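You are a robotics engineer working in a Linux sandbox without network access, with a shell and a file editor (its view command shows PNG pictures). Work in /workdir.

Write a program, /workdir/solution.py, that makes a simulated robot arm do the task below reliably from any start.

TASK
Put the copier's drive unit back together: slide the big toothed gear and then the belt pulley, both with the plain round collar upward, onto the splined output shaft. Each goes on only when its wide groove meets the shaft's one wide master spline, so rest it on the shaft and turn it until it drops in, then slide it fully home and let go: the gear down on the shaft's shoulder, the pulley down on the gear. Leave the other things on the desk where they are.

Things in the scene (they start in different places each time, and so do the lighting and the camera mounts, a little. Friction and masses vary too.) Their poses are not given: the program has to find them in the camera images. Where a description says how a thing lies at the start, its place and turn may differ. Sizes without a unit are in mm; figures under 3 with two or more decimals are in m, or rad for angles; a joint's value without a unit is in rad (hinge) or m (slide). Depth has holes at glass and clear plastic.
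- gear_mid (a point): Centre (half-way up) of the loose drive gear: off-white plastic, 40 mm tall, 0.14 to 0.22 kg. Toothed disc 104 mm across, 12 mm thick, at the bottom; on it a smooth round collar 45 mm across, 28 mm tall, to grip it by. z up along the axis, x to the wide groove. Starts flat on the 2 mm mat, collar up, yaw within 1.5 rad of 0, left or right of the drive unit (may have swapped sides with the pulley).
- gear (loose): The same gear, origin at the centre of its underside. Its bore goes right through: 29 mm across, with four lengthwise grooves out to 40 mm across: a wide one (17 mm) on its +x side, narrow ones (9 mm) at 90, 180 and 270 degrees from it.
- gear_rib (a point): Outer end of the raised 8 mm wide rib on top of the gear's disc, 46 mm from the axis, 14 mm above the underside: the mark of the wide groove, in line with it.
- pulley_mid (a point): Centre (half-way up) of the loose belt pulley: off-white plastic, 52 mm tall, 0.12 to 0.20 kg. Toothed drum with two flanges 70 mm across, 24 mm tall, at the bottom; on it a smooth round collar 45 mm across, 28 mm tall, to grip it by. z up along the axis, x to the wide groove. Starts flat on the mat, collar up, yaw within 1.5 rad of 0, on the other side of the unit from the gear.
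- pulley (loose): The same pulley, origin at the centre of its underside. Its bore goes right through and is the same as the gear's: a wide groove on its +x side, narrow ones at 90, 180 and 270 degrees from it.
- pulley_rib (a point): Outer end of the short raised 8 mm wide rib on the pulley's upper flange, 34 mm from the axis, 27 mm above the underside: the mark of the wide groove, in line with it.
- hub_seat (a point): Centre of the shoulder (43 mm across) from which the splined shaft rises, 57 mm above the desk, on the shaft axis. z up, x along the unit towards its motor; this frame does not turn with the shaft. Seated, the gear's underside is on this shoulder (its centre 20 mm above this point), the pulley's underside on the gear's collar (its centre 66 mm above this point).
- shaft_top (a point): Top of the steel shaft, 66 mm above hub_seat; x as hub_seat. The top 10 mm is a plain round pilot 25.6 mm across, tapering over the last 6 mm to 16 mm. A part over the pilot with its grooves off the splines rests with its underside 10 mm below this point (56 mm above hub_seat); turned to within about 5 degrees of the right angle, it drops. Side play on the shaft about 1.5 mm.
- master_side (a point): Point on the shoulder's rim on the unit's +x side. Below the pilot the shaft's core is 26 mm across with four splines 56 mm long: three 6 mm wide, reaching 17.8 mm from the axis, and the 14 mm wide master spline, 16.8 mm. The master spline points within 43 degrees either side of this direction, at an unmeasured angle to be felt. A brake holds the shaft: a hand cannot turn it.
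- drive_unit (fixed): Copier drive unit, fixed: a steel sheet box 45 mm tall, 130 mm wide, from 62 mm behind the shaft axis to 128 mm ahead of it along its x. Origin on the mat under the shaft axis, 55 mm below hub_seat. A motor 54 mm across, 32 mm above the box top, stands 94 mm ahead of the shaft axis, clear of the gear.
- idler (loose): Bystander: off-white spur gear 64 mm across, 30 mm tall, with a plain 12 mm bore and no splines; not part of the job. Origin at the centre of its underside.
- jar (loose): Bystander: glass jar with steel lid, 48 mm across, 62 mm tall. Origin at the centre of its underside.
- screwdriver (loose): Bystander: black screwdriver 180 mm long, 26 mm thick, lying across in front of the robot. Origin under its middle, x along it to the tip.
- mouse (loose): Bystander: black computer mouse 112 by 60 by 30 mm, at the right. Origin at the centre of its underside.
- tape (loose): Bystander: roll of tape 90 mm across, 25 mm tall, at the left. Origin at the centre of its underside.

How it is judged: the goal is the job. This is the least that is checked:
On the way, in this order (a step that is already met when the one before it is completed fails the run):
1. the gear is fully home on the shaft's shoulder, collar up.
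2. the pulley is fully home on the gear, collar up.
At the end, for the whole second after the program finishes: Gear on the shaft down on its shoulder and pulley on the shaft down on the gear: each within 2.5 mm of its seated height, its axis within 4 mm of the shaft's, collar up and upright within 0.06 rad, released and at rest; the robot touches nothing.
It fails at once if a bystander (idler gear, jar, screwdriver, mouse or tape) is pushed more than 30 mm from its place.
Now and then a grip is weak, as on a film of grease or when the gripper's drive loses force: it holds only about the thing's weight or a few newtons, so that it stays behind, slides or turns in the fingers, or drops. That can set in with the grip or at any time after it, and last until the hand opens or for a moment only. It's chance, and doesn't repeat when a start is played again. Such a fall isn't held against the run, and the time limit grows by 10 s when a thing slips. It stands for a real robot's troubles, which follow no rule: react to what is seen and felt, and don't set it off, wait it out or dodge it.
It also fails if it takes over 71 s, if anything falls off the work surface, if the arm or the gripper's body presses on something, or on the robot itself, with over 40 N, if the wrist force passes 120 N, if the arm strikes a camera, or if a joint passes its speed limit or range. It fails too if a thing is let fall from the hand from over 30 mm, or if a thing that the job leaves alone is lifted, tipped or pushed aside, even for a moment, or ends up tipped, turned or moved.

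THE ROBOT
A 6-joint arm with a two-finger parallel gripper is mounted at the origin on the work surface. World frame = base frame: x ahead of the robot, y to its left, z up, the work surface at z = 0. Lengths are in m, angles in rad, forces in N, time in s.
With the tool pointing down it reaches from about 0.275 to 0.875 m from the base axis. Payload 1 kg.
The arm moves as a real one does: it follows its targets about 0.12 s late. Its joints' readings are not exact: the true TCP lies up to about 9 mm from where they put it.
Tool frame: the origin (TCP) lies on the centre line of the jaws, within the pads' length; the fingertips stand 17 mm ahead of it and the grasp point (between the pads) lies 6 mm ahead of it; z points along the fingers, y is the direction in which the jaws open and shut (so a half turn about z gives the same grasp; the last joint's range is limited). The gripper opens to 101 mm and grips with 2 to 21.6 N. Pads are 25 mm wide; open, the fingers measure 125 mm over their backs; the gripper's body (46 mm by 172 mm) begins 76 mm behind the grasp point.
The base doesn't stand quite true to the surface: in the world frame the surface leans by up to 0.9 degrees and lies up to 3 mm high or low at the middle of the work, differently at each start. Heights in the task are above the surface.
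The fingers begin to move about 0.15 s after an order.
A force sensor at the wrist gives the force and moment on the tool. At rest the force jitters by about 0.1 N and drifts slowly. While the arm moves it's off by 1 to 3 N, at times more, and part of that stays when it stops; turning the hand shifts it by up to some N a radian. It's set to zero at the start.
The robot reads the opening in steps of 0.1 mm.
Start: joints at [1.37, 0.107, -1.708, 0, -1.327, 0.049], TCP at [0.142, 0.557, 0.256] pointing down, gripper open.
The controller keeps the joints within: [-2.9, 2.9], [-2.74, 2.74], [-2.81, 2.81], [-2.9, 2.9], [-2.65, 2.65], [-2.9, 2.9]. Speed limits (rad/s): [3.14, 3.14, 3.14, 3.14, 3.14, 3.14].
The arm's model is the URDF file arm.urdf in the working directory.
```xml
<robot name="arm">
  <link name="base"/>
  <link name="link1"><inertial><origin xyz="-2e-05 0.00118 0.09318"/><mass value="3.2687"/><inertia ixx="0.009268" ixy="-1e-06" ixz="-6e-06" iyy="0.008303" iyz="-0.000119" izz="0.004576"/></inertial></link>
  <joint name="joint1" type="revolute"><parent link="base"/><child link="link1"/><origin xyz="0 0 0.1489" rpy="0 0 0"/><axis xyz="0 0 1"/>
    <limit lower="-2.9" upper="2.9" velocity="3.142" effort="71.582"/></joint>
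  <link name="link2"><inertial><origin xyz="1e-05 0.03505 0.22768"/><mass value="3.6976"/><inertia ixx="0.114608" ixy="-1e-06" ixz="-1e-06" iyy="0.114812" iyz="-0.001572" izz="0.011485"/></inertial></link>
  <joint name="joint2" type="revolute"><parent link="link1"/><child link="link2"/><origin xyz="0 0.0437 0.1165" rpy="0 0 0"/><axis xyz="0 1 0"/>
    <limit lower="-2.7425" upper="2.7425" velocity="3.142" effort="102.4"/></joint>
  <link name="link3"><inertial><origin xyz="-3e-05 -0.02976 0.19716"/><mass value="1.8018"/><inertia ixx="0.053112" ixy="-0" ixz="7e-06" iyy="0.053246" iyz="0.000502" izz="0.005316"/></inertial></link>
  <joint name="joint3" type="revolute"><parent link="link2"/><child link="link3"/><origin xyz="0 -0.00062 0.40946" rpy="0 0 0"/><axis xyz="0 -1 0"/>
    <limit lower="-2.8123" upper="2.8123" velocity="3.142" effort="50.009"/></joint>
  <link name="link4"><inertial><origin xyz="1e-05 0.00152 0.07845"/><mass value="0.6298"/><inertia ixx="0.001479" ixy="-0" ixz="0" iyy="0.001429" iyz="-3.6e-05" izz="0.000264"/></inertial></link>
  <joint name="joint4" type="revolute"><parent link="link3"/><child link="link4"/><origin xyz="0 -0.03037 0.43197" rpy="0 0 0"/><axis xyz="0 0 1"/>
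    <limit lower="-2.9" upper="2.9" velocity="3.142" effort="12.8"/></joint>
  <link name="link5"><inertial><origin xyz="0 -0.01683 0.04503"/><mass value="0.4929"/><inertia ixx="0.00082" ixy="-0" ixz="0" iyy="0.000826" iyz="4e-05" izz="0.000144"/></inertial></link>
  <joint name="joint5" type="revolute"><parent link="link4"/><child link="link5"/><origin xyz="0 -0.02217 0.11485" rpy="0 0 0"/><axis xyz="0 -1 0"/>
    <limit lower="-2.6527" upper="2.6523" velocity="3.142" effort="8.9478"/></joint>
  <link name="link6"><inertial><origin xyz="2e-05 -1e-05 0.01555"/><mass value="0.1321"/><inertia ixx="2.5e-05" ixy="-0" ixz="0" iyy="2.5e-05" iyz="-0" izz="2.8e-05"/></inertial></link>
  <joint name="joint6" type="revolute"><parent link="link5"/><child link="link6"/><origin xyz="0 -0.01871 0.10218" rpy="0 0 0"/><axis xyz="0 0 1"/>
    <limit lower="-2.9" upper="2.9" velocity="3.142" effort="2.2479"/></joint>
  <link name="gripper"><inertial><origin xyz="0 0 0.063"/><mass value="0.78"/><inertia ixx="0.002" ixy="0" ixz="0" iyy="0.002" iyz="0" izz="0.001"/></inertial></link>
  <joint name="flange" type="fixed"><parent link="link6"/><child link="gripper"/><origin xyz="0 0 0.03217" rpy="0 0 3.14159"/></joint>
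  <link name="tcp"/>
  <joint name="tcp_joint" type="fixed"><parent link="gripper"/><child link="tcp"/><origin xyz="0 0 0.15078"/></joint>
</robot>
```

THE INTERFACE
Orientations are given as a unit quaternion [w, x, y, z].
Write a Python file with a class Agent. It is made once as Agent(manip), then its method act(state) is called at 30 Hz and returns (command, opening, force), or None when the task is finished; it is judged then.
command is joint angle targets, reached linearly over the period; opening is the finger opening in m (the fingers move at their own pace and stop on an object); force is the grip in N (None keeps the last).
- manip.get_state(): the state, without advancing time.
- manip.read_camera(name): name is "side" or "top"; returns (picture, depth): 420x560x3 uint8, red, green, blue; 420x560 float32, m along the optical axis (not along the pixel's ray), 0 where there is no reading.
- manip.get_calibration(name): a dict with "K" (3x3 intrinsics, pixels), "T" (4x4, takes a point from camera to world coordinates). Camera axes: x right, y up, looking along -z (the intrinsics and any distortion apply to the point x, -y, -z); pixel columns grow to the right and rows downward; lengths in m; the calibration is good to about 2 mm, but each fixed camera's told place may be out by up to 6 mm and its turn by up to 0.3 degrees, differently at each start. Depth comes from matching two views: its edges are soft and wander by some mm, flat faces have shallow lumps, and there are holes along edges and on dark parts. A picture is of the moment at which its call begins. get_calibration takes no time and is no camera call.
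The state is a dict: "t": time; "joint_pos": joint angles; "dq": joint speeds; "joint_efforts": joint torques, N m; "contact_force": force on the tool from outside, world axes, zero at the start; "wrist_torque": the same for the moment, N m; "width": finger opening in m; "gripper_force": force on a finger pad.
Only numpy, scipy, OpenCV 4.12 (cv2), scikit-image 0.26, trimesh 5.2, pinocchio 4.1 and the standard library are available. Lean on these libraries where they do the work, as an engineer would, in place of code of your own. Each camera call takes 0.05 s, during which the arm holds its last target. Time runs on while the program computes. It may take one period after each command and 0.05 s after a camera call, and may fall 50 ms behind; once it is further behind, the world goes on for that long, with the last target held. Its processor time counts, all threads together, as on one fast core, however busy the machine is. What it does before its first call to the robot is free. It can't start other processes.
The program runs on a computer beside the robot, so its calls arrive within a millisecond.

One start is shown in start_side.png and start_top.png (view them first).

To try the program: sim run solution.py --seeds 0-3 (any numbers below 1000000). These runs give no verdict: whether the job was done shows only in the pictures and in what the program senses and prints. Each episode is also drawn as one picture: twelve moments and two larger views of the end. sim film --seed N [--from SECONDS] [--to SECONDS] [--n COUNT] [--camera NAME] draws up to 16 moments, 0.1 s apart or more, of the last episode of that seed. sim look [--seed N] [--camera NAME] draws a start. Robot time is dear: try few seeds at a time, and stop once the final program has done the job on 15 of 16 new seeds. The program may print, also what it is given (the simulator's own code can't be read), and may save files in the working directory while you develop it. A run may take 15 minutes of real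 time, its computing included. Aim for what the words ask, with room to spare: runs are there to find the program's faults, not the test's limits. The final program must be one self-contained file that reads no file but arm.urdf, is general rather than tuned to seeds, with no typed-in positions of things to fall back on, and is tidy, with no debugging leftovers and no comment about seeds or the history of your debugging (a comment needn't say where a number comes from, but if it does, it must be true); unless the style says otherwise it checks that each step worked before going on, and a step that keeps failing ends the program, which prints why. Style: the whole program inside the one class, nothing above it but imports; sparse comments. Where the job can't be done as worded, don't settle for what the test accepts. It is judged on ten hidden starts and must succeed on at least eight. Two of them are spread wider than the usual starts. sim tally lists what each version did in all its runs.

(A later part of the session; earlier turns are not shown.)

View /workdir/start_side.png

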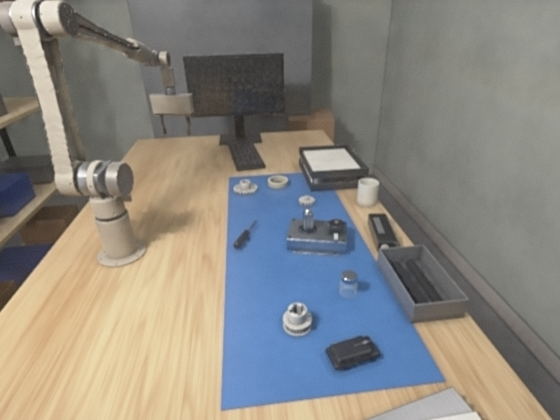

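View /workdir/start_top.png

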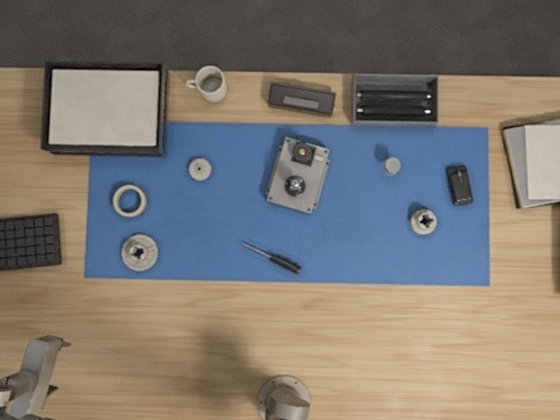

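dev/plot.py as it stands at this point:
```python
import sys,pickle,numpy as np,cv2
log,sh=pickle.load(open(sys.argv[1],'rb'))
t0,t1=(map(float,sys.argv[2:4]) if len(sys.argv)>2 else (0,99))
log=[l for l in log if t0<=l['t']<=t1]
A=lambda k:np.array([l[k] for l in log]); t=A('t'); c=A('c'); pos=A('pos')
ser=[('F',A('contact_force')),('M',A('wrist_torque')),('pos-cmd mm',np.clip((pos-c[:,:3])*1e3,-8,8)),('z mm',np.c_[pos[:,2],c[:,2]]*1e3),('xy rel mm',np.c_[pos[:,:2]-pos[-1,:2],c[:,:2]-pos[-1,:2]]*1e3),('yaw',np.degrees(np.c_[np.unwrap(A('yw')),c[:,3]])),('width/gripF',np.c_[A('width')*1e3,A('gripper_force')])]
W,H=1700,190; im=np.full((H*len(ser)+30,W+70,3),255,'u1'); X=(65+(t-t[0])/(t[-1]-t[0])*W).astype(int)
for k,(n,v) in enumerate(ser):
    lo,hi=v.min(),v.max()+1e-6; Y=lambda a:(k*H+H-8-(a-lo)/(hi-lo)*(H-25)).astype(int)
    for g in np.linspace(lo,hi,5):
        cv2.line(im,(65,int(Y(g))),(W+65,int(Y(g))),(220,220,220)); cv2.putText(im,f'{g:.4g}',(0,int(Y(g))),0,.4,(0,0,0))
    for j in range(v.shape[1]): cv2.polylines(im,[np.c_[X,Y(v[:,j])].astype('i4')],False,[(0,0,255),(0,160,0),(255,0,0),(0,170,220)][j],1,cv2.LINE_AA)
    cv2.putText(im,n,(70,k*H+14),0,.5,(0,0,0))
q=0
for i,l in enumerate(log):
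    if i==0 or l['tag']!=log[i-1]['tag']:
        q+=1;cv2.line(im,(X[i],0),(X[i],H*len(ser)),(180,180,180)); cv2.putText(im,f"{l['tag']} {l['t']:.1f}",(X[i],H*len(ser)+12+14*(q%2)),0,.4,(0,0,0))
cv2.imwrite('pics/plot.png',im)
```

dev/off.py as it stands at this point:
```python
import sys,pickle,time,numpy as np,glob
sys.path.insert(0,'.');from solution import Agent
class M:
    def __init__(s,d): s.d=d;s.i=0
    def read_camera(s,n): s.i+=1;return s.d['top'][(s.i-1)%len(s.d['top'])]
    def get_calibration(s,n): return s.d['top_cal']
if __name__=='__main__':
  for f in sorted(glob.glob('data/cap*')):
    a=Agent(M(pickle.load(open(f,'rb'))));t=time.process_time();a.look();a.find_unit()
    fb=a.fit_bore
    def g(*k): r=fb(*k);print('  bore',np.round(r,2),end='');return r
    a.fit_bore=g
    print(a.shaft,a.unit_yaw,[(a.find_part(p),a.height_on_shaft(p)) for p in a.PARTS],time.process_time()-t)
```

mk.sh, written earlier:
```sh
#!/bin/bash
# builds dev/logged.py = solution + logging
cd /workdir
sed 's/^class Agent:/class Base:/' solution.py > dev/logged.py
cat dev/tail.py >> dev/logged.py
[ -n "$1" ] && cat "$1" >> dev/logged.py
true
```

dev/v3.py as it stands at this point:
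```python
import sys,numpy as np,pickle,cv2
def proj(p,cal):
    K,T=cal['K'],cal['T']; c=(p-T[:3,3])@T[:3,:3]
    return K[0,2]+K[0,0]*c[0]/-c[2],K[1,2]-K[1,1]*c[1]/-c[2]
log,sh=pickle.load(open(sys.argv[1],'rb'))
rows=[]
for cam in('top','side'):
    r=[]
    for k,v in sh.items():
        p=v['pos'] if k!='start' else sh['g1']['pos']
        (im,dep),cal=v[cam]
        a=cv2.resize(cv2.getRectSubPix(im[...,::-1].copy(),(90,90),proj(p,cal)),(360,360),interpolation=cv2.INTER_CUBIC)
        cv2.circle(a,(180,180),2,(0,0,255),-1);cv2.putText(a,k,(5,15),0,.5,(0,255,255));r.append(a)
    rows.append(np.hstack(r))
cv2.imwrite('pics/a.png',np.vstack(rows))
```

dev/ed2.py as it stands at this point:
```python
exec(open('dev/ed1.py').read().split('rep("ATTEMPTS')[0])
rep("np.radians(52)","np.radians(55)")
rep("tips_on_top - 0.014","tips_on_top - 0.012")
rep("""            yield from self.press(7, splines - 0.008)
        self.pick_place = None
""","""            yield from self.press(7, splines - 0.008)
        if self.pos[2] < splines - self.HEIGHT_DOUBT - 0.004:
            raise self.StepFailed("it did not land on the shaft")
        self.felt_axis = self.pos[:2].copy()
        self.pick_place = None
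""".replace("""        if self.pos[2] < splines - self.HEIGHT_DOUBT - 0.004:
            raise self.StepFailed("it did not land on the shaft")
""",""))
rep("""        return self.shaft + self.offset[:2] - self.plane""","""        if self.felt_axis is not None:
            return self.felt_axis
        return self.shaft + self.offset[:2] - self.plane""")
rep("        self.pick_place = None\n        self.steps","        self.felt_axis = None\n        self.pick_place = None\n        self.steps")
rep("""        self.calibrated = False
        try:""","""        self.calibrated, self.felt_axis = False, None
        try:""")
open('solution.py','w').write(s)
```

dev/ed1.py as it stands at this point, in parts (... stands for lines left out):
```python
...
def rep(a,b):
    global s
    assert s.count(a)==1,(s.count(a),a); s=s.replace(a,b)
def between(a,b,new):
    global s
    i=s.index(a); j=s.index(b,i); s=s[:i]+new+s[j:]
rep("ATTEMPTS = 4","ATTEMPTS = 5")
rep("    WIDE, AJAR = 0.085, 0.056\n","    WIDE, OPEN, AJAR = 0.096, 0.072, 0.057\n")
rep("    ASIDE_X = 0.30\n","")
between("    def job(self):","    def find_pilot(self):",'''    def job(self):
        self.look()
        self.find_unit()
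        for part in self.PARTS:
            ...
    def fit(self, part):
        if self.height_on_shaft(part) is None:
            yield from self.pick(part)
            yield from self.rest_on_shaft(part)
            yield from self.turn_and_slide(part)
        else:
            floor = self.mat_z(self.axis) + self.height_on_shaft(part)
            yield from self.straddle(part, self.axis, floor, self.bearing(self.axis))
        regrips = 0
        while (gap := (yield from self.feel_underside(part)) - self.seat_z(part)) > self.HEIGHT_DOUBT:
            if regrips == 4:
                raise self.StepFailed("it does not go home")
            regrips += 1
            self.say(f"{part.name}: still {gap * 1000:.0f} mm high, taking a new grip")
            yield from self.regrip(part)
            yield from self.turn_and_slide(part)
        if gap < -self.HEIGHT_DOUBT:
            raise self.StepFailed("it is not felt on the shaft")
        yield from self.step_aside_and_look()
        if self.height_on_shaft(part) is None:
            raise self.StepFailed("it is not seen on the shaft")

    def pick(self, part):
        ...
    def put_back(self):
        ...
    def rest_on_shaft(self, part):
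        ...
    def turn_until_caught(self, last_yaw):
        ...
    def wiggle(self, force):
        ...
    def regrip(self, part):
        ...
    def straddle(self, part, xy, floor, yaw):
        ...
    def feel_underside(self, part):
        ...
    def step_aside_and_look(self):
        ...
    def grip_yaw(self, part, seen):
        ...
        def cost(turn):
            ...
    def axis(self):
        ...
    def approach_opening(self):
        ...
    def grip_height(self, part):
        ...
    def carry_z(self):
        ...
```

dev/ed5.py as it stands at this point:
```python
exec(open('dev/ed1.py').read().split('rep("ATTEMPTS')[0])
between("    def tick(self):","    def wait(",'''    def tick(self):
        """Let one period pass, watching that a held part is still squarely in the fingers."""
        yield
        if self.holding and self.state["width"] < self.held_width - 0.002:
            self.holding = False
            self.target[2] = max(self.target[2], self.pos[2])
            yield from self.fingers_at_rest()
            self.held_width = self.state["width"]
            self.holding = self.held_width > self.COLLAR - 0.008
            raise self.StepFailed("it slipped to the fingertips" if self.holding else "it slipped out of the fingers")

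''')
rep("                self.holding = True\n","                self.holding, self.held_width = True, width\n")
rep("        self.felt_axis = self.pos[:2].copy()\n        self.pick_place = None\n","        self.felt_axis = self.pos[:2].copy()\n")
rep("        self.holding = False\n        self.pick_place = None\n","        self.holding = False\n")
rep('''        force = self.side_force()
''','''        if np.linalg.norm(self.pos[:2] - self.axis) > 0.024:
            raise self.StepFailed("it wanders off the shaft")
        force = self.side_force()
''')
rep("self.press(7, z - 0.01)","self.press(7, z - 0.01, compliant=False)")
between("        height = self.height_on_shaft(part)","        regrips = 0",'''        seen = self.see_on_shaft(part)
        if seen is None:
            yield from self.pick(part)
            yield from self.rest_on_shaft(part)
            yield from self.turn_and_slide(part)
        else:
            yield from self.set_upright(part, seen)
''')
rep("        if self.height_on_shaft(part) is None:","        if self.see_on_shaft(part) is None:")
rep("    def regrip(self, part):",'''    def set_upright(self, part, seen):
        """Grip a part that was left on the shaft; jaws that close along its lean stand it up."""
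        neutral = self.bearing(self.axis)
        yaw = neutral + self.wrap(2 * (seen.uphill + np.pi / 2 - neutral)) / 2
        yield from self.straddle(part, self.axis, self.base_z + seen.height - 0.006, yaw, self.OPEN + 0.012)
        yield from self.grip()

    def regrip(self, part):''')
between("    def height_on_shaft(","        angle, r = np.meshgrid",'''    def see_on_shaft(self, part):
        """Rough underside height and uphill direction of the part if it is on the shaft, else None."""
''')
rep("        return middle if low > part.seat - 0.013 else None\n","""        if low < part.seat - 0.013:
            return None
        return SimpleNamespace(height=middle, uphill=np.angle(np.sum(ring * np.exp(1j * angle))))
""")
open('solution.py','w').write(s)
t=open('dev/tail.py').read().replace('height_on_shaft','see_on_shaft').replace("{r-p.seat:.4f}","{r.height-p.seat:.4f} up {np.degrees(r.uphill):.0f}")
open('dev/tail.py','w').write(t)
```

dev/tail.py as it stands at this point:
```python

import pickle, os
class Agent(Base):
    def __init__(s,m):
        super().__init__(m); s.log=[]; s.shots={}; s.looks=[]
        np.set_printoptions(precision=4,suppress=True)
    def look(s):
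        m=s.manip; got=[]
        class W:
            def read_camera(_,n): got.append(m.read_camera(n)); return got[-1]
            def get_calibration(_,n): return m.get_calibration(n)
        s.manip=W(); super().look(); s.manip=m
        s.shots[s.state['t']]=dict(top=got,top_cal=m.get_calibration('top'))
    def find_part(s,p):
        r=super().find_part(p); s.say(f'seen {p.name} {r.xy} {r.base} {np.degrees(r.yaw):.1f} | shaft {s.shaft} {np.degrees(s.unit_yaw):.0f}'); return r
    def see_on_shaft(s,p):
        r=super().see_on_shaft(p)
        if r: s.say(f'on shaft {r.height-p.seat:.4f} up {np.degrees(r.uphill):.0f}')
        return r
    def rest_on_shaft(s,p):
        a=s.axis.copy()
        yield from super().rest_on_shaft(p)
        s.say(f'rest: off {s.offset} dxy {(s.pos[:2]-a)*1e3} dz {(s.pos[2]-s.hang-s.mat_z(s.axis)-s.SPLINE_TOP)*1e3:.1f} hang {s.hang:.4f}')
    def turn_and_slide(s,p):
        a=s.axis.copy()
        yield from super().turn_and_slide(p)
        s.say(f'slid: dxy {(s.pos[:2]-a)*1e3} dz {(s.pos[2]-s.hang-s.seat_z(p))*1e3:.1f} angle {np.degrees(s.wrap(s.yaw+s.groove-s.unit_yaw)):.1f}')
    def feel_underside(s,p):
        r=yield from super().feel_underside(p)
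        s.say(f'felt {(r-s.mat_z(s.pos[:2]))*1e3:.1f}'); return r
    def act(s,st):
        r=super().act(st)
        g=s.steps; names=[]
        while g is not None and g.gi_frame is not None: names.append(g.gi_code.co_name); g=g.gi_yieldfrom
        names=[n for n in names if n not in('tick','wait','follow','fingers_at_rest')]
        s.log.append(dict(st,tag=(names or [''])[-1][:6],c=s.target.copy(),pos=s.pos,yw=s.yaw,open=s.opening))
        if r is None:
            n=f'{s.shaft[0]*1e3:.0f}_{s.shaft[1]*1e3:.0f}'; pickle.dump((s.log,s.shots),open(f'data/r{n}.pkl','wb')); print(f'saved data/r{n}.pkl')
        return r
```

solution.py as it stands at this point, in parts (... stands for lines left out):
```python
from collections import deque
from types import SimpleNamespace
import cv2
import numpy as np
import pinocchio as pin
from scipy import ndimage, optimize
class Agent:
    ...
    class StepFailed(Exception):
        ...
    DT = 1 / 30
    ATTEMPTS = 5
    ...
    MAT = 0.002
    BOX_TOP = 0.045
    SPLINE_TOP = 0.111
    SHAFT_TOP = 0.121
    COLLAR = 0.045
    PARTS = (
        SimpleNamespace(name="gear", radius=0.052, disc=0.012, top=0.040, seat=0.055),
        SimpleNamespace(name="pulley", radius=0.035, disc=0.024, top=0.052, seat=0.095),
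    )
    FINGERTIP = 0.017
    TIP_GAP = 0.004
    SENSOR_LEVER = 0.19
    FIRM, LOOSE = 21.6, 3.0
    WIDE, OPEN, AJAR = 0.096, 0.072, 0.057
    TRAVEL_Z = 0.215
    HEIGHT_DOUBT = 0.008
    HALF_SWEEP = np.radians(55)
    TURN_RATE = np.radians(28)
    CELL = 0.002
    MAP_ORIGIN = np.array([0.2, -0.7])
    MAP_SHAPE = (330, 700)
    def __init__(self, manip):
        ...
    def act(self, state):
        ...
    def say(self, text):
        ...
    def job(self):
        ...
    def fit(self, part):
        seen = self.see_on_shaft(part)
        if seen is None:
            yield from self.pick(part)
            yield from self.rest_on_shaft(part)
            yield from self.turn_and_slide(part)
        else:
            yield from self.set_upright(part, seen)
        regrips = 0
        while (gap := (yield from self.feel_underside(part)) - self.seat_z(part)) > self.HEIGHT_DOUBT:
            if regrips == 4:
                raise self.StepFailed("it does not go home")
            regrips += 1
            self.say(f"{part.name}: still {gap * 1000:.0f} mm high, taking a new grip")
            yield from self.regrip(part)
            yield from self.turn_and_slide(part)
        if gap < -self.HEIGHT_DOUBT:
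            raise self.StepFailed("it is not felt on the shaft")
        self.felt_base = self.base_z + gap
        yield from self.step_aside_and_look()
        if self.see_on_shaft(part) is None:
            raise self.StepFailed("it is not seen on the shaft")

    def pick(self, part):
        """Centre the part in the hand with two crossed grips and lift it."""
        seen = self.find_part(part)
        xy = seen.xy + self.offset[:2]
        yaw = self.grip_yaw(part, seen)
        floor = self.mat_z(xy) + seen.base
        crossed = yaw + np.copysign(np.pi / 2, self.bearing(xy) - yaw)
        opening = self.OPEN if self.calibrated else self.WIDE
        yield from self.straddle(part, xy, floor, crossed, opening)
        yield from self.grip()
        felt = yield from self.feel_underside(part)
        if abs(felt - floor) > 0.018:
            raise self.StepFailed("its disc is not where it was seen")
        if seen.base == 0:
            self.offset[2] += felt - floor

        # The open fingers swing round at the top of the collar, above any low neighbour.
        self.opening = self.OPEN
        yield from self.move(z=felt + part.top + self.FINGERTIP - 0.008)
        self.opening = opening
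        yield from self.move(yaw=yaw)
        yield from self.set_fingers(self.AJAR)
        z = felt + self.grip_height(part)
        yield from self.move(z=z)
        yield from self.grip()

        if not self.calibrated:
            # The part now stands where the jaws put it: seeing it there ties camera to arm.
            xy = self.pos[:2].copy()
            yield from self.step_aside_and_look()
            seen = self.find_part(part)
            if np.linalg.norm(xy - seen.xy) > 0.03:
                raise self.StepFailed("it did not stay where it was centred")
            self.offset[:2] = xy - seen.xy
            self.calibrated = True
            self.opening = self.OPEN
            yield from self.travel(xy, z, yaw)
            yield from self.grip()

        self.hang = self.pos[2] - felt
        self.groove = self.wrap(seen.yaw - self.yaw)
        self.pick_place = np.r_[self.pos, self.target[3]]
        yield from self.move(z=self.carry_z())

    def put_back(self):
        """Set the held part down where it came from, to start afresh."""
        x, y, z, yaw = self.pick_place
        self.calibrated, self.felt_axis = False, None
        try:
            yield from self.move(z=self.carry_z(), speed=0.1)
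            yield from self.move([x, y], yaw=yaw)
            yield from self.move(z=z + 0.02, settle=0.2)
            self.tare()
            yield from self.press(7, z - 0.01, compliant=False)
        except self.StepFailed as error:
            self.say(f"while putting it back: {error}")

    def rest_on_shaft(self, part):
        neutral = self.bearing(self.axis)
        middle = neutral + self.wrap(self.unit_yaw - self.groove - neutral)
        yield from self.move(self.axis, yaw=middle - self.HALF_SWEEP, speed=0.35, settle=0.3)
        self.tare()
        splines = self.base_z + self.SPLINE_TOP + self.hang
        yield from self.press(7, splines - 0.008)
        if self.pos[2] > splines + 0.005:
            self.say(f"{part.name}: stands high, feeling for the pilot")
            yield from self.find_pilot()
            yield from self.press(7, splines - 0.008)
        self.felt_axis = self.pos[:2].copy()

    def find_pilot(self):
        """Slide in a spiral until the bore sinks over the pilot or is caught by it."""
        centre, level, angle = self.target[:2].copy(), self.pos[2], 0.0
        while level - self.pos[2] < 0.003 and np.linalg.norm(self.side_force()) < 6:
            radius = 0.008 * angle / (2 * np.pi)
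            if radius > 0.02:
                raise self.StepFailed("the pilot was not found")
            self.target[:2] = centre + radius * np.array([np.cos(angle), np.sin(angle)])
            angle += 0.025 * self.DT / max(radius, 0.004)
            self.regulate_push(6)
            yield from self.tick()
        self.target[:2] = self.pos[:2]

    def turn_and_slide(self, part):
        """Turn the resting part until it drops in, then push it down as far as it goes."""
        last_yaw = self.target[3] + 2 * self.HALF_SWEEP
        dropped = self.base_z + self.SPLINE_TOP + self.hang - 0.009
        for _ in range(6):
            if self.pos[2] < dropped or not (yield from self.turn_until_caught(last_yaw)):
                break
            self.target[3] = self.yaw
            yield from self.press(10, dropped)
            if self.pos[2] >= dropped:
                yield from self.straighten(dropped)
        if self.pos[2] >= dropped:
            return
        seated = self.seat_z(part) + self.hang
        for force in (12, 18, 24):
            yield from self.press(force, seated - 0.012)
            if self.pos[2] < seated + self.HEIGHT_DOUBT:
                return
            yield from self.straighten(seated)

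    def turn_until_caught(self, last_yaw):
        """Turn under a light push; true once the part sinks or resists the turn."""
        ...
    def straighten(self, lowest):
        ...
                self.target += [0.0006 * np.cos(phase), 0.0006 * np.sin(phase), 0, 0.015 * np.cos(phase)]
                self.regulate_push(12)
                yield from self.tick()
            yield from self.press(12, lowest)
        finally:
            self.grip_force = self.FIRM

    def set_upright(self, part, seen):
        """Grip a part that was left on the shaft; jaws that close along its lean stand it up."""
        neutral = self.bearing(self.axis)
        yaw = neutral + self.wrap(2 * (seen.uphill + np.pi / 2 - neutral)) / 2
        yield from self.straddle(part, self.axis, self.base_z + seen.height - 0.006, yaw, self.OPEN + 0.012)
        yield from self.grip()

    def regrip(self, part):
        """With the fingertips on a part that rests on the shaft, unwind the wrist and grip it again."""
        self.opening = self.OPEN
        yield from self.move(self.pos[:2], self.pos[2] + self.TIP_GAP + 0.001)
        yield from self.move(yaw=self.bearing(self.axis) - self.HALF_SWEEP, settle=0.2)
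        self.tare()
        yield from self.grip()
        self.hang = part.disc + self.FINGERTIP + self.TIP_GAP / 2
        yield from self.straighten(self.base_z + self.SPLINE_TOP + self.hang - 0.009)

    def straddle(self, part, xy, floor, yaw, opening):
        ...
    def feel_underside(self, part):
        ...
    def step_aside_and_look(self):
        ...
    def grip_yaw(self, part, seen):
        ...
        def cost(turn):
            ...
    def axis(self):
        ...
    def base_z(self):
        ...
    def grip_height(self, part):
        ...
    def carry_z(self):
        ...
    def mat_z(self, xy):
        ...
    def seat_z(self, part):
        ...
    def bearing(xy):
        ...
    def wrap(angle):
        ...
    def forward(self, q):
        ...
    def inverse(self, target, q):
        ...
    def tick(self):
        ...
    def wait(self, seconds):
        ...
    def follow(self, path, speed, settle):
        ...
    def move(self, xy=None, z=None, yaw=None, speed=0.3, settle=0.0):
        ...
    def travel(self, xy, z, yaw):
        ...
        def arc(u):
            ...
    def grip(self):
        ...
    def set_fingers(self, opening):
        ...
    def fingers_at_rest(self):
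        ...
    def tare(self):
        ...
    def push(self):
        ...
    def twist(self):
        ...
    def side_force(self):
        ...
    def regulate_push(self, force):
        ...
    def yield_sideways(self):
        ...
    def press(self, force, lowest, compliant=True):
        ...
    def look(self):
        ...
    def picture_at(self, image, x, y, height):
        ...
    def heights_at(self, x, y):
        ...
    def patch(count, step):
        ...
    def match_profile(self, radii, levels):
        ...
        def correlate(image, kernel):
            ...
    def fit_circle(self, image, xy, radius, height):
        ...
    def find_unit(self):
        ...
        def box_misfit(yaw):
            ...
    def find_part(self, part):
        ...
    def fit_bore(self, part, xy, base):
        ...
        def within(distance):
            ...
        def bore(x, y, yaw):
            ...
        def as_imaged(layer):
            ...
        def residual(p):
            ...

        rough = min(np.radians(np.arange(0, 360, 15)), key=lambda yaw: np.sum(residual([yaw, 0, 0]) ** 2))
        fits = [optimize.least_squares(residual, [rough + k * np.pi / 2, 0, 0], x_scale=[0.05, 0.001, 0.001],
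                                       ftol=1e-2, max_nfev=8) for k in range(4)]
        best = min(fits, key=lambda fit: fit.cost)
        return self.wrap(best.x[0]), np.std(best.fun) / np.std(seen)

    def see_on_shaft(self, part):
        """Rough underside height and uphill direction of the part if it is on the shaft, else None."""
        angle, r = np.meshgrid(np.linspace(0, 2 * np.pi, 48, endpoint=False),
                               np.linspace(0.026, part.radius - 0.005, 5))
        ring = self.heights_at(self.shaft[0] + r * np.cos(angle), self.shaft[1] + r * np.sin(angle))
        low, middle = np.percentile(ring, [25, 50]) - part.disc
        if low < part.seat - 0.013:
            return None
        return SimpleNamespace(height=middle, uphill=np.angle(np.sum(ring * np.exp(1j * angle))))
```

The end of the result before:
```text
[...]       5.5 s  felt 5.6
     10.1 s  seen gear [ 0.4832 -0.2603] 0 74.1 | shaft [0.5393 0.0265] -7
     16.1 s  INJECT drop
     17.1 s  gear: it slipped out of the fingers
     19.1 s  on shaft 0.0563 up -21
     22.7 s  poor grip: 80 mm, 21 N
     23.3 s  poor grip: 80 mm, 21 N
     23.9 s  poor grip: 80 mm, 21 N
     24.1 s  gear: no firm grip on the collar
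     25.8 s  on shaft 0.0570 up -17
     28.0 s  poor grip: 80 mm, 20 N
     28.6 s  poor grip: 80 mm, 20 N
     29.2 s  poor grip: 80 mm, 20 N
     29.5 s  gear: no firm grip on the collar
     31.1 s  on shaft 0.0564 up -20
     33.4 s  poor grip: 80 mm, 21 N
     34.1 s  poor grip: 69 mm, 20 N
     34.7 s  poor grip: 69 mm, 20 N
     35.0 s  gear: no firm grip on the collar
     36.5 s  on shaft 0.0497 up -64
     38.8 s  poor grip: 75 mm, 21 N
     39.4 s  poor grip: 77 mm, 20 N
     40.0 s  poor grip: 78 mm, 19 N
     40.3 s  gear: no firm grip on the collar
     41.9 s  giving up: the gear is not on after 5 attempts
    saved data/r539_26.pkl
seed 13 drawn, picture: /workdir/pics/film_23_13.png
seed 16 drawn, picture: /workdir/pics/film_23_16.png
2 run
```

```bash
cd /workdir; python3 dev/plot.py data/r539_26.pkl 19 30; sim film --seed 16 --from 20.4 --to 23.4 --n 6 --camera side; python3 -c "
import pickle,cv2,numpy as np,sys
sys.path.insert(0,'dev');from off import *
log,sh=pickle.load(open('data/r539_26.pkl','rb'))
K=list(sh);m=M(sh[K[0]]);a=Agent(m);a.look();a.find_unit();r=[];r2=[]
for k in K[2:]:
    m.d=sh[k];a.look();x,y=a.patch(70,0.001);x=-x;y=-y
    r.append(cv2.resize(a.picture_at(a.rgb,a.shaft[0]+x,a.shaft[1]+y,.125).clip(0,255).astype('u1')[...,::-1],None,fx=2.5,fy=2.5))
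    h=a.heights_at(a.shaft[0]+x,a.shaft[1]+y)
    r2.append(cv2.resize(cv2.applyColorMap((np.clip((h-.07)/.1,0,1)*255).astype('u1'),cv2.COLORMAP_TURBO),None,fx=2.5,fy=2.5))
cv2.imwrite('pics/a.png',np.vstack([np.hstack(r),np.hstack(r2)]))"; ls -t pics | head -3
```

View /workdir/pics/a.png

View /workdir/pics/plot.png

View /workdir/pics/part_4_16.png

```text
picture: /workdir/pics/part_4_16.png
a.png
part_4_16.png
plot.png
```

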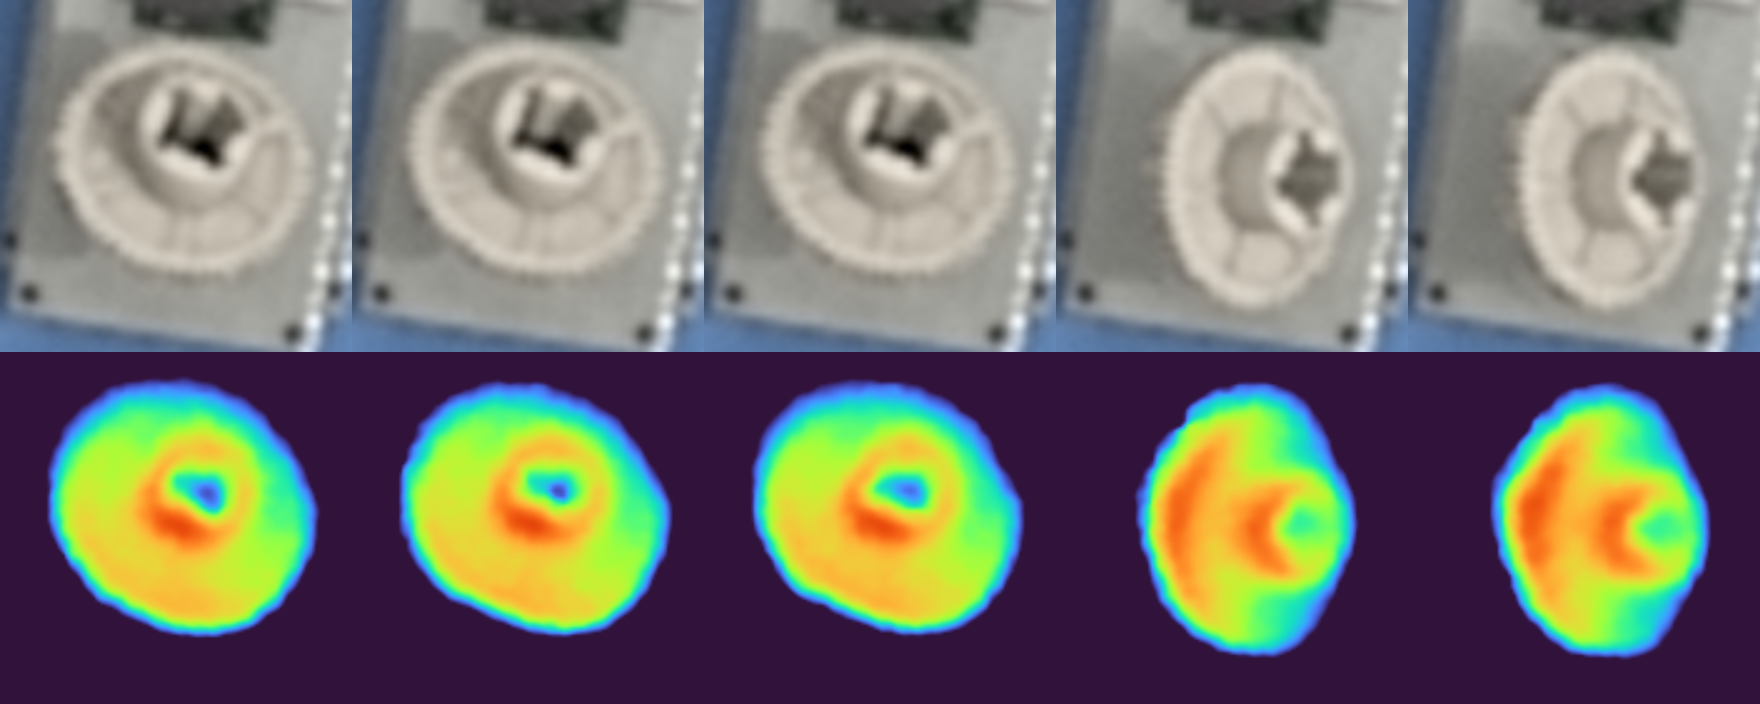

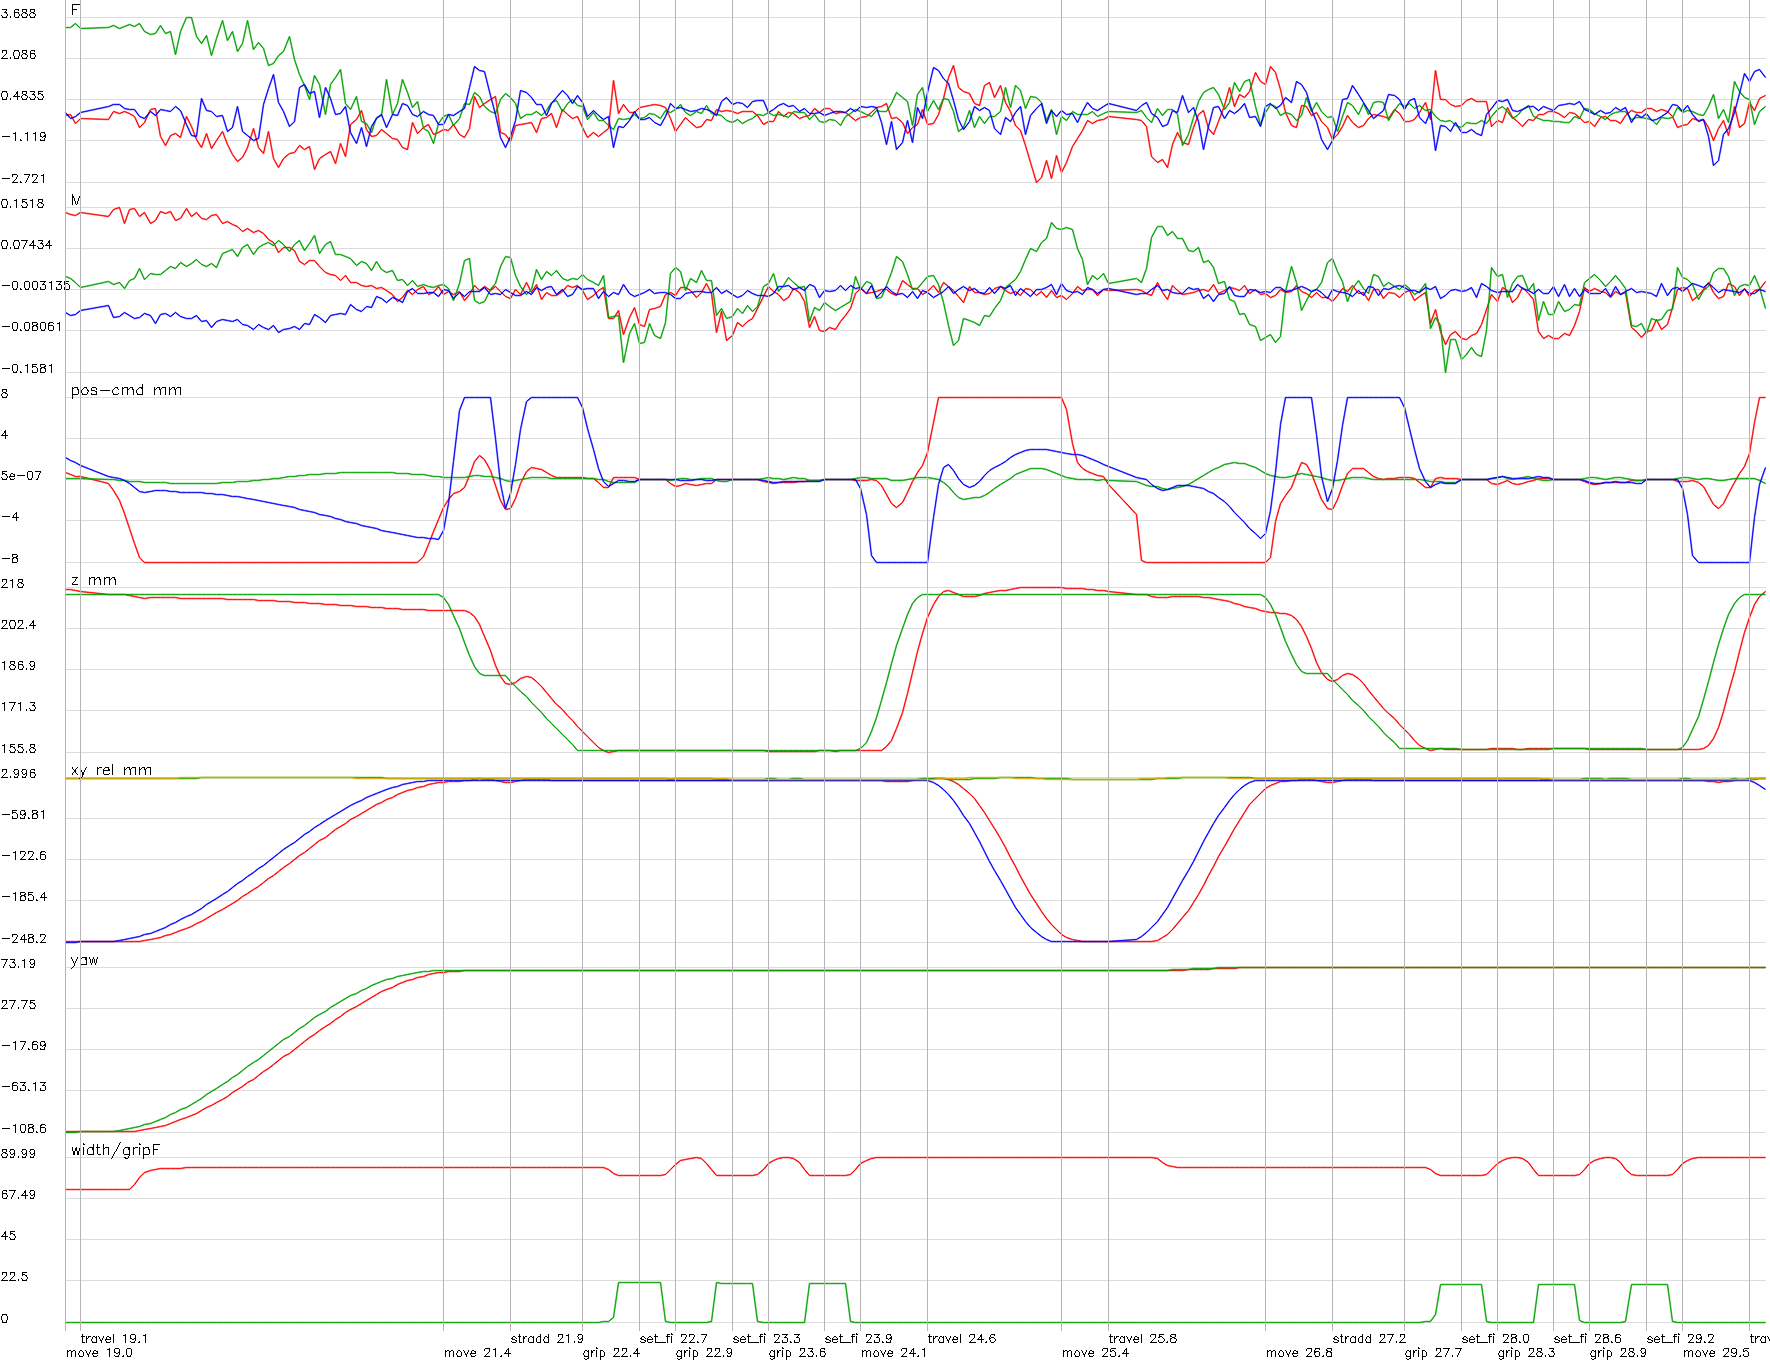

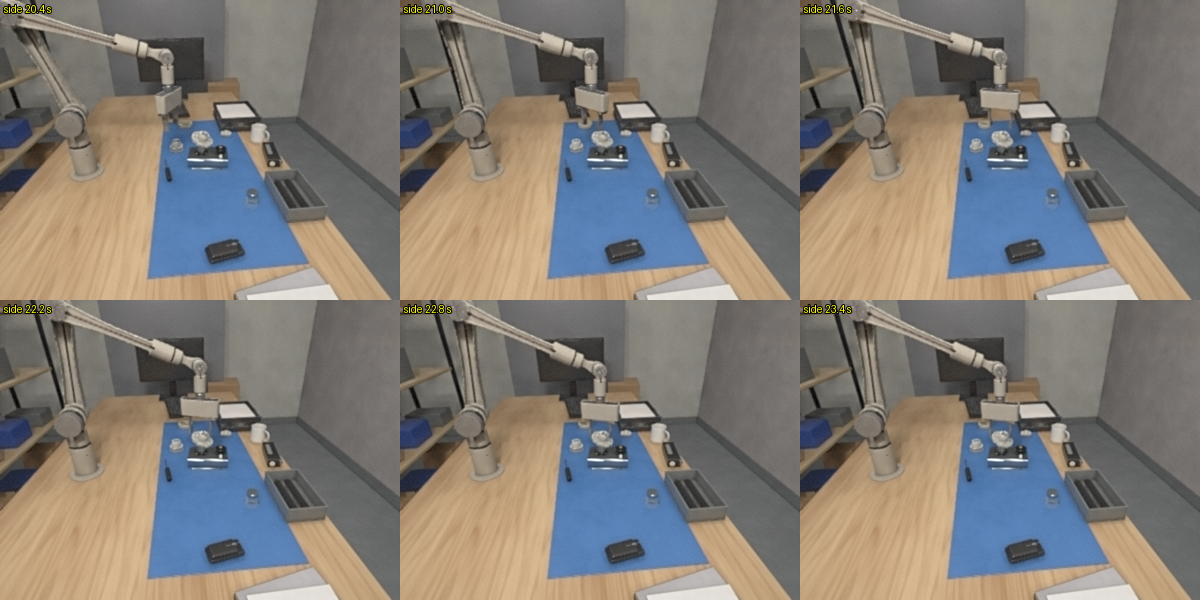

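```bash
cd /workdir; cat > dev/ed6.py <<'E'
exec(open('dev/ed1.py').read().split('rep("ATTEMPTS')[0])
between("        seen = self.see_on_shaft(part)","        if gap < -self",'''        height = self.height_on_shaft(part)
        if height is not None and height < part.seat + self.HEIGHT_DOUBT:
            yield from self.straddle(part, self.axis, self.seat_z(part), self.bearing(self.axis), self.OPEN)
        else:
            if height is not None:
                yield from self.take_off(part, height)
            yield from self.pick(part)
            yield from self.rest_on_shaft(part)
            yield from self.turn_and_slide(part)
        regrips = 0
        while (gap := (yield from self.feel_underside(part)) - self.seat_z(part)) > self.HEIGHT_DOUBT:
            if regrips == 3:
                raise self.StepFailed("it does not go home")
            regrips += 1
            self.say(f"{part.name}: still {gap * 1000:.0f} mm high, taking a new grip")
            yield from self.regrip(part)
            yield from self.turn_and_slide(part)
''')
rep("        if self.see_on_shaft(part) is None:","        if self.height_on_shaft(part) is None:")
between("    def put_back(","    def rest_on_shaft",'''    def take_off(self, part, height):
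        """Return to the mat a part that was left high, and maybe cocked, on the shaft."""
        if self.pick_place is None:
            raise self.StepFailed("something is in the way on the shaft")
        self.say(f"{part.name}: lies askew on the shaft, taking it off")
        lean = self.bore_from_axis()
        neutral = self.bearing(self.axis)
        yaw = neutral + self.wrap(2 * (self.bearing(lean) - neutral)) / 2
        yield from self.straddle(part, self.axis + 0.65 * lean, self.base_z + height - 0.008, yaw, self.OPEN)
        yield from self.grip()
        yield from self.put_back()
        yield from self.step_aside_and_look()

    def put_back(self):
        """Set the held part down flat where it came from."""
        x, y, z = self.pick_place
        try:
            yield from self.move(z=self.carry_z() + 0.02, speed=0.15)
            yield from self.move([x, y], speed=0.35)
            yield from self.move(z=z + 0.035, settle=0.2)
            self.tare()
            yield from self.press(10, z - 0.01, compliant=False)
            self.grip_force = self.LOOSE
            yield from self.wait(0.3)
            yield from self.press(10, z - 0.01, compliant=False)
        except self.StepFailed as error:
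            self.say(f"while putting it back: {error}")
        self.grip_force = self.FIRM

''')
rep("np.r_[self.pos, self.target[3]]\n        yield","self.pos.copy()\n        yield")
rep('''                raise self.StepFailed("the pilot was not found")''','''                self.calibrated, self.felt_axis = False, None
                raise self.StepFailed("the pilot was not found")''')
between("        for _ in range(6):\n            if self.pos[2] < dropped","        seated = self.seat_z",'''        stalls = 0
        while self.pos[2] > dropped:
            if not (yield from self.turn_until_caught(last_yaw)):
                return
            blocked = self.twist() < -0.3
            self.target[3] = self.yaw
            yield from self.press(10, dropped)
            if blocked and self.pos[2] > dropped:
                yield from self.straighten(dropped)
            stalls += 1
            if self.pos[2] > dropped and (blocked or stalls == 6):
                raise self.StepFailed("it catches on the splines")
''')
rep('''            yield from self.straighten(seated)
''','''            yield from self.straighten(seated)
        if self.pos[2] > seated + 0.025:
            raise self.StepFailed("it jams on the splines")
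''')
between("    def set_upright(","    def regrip(","")
rep('''        self.hang = part.disc + self.FINGERTIP + self.TIP_GAP / 2
        yield from self.straighten(self.base_z + self.SPLINE_TOP + self.hang - 0.009)
''','''        self.hang = self.grip_height(part)
        yield from self.press(7, self.pos[2] - 0.012)
''')
between("    def see_on_shaft(","        angle, r = np.meshgrid",'''    def bore_from_axis(self):
        """How far the mouth of the bore of a part on the shaft is seen from the shaft's axis."""
        x, y = self.patch(35, self.CELL)
        seen = self.heights_at(self.shaft[0] + x, self.shaft[1] + y)
        hollow = cv2.morphologyEx(seen, cv2.MORPH_BLACKHAT, cv2.getStructuringElement(cv2.MORPH_ELLIPSE, (17, 17)))
        hollow[np.hypot(x, y) > 0.032] = 0
        mouth = hollow >= hollow.max() / 2
        return np.array([x[mouth].mean(), y[mouth].mean()])

    def height_on_shaft(self, part):
        """Rough height of the part's underside if it is seen on the shaft, else None."""
''')
i=s.index("        if low < part.seat - 0.013:"); s=s[:i]+"        return middle if low > part.seat - 0.013 else None\n"
open('solution.py','w').write(s)
t=open('dev/tail.py').read().replace('see_on_shaft','height_on_shaft').replace("{r.height-p.seat:.4f} up {np.degrees(r.uphill):.0f}","{r-p.seat:.4f} lean {s.bore_from_axis()}")
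open('dev/tail.py','w').write(t)
E
python3 dev/ed6.py; python3 -c "
import pickle,sys
sys.path.insert(0,'dev');from off import *
for f in ('r539_26','r601_-75'):
  log,sh=pickle.load(open(f'data/{f}.pkl','rb'))
  K=list(sh);m=M(sh[K[0]]);a=Agent(m);a.look();a.find_unit()
  for k in K[2:]:
    m.d=sh[k];a.look();print(a.bore_from_axis(),[a.height_on_shaft(p) for p in a.PARTS])
"; dev/mk.sh dev/inj5.py; sim run dev/logged.py --seeds 13,16
```

```text
[ 0.01512 -0.01036] [np.float64(0.11125607985258103), np.float64(0.10552685356140137)]
[ 0.01632432 -0.01037838] [np.float64(0.11200946021080017), np.float64(0.1062311047911644)]
[ 0.0152549  -0.00960784] [np.float64(0.11141345474123955), np.float64(0.10719636476039887)]
[-0.00024176 -0.00628571] [np.float64(0.10471293526887894), np.float64(0.10900971686840058)]
[ 0.00237975 -0.00855696] [np.float64(0.1041809079349041), np.float64(0.10867772644758225)]
[ 0.01764706 -0.01827451] [np.float64(0.11060862812399865), np.float64(0.10794186985492707)]
[0.00715152 0.01806061] [None, None]
[0.0044     0.01893333] [np.float64(0.05027553263306618), None]
[ 0.0031195  -0.00354717] [np.float64(0.07338195490837097), np.float64(0.09221526628732682)]
seed 13: ran (56.23 s, 0.48 s of it while the program computed)
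  peaks (forces smoothed over 0.04 s; joint_speed as a share of its limit): {'wrist_N': 16.29, 'joint_speed': 0.7}
  printed:
      0.0 s  seen gear [ 0.4963 -0.2945] 0 -90.6 | shaft [ 0.6007 -0.0746] -14
      5.6 s  felt 3.9
     10.3 s  seen gear [ 0.502  -0.2874] 0 -89.0 | shaft [ 0.6007 -0.0746] -14
     15.4 s  INJECT drop
     16.3 s  gear: stands high, feeling for the pilot
     17.5 s  rest: off [-0.0051 -0.0075  0.0039] dxy [-0.4263 -0.3113] dz 19.7 hang 0.0341
     23.2 s  slid: dxy [ 2.7183 -0.8463] dz -0.4 angle -5.9
     24.0 s  felt 54.7
     25.9 s  on shaft -0.0035 lean [0.007 0.023]
     25.9 s  the gear is home
     25.9 s  seen pulley [0.481  0.2565] 0 47.0 | shaft [ 0.6007 -0.0746] -14
     30.3 s  felt -0.3
     35.7 s  INJECT drop
     36.7 s  pulley: it slipped out of the fingers
     38.8 s  seen pulley [ 0.4859 -0.2883] 0 -163.3 | shaft [ 0.6007 -0.0746] -14
     43.0 s  felt 0.4
     49.6 s  rest: off [-0.0051 -0.0075  0.004 ] dxy [ 1.9427 -0.3727] dz -0.3 hang 0.0450
     52.2 s  slid: dxy [0.6655 0.0759] dz 0.1 angle -6.9
     53.0 s  felt 94.8
     54.7 s  on shaft -0.0021 lean [ 0.0035 -0.0018]
     54.7 s  the pulley is home
    saved data/r601_-75.pkl
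seed 16: ran (57.43 s, 0.51 s of it while the program computed)
  peaks (forces smoothed over 0.04 s; joint_speed as a share of its limit): {'wrist_N': 16.68, 'joint_speed': 0.72}
  printed:
      0.0 s  seen gear [ 0.4878 -0.2601] 0 73.0 | shaft [0.5393 0.0265] -7
      5.5 s  felt 5.6
     10.1 s  seen gear [ 0.4831 -0.2605] 0 74.0 | shaft [0.5393 0.0265] -7
     16.1 s  INJECT drop
     17.0 s  gear: stands high, feeling for the pilot
     19.4 s  rest: off [0.0055 0.0001 0.0056] dxy [1.5589 6.6306] dz 20.6 hang 0.0340
     25.3 s  slid: dxy [-0.8165 -5.424 ] dz -3.8 angle 11.9
     25.8 s  felt 56.2
     27.6 s  on shaft -0.0036 lean [0.0027 0.0051]
     27.6 s  the gear is home
     27.6 s  seen pulley [0.4179 0.1628] 0 27.7 | shaft [0.5393 0.0265] -7
     31.6 s  felt 1.2
     36.3 s  INJECT drop
     37.3 s  pulley: it slipped out of the fingers
     39.3 s  seen pulley [0.5164 0.2588] 0 -79.5 | shaft [0.5393 0.0265] -7
     43.5 s  felt 0.8
     50.2 s  rest: off [0.0055 0.0001 0.0075] dxy [-0.7913 -3.0958] dz -0.7 hang 0.0448
     53.5 s  slid: dxy [-0.4415 -3.726 ] dz 0.2 angle 13.7
     54.3 s  felt 94.4
     55.9 s  on shaft -0.0018 lean [ 0.0062 -0.0028]
     55.9 s  the pulley is home
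    saved data/r539_26.pkl
seed 13 drawn, picture: /workdir/pics/film_25_13.png
seed 16 drawn, picture: /workdir/pics/film_25_16.png
2 run
```

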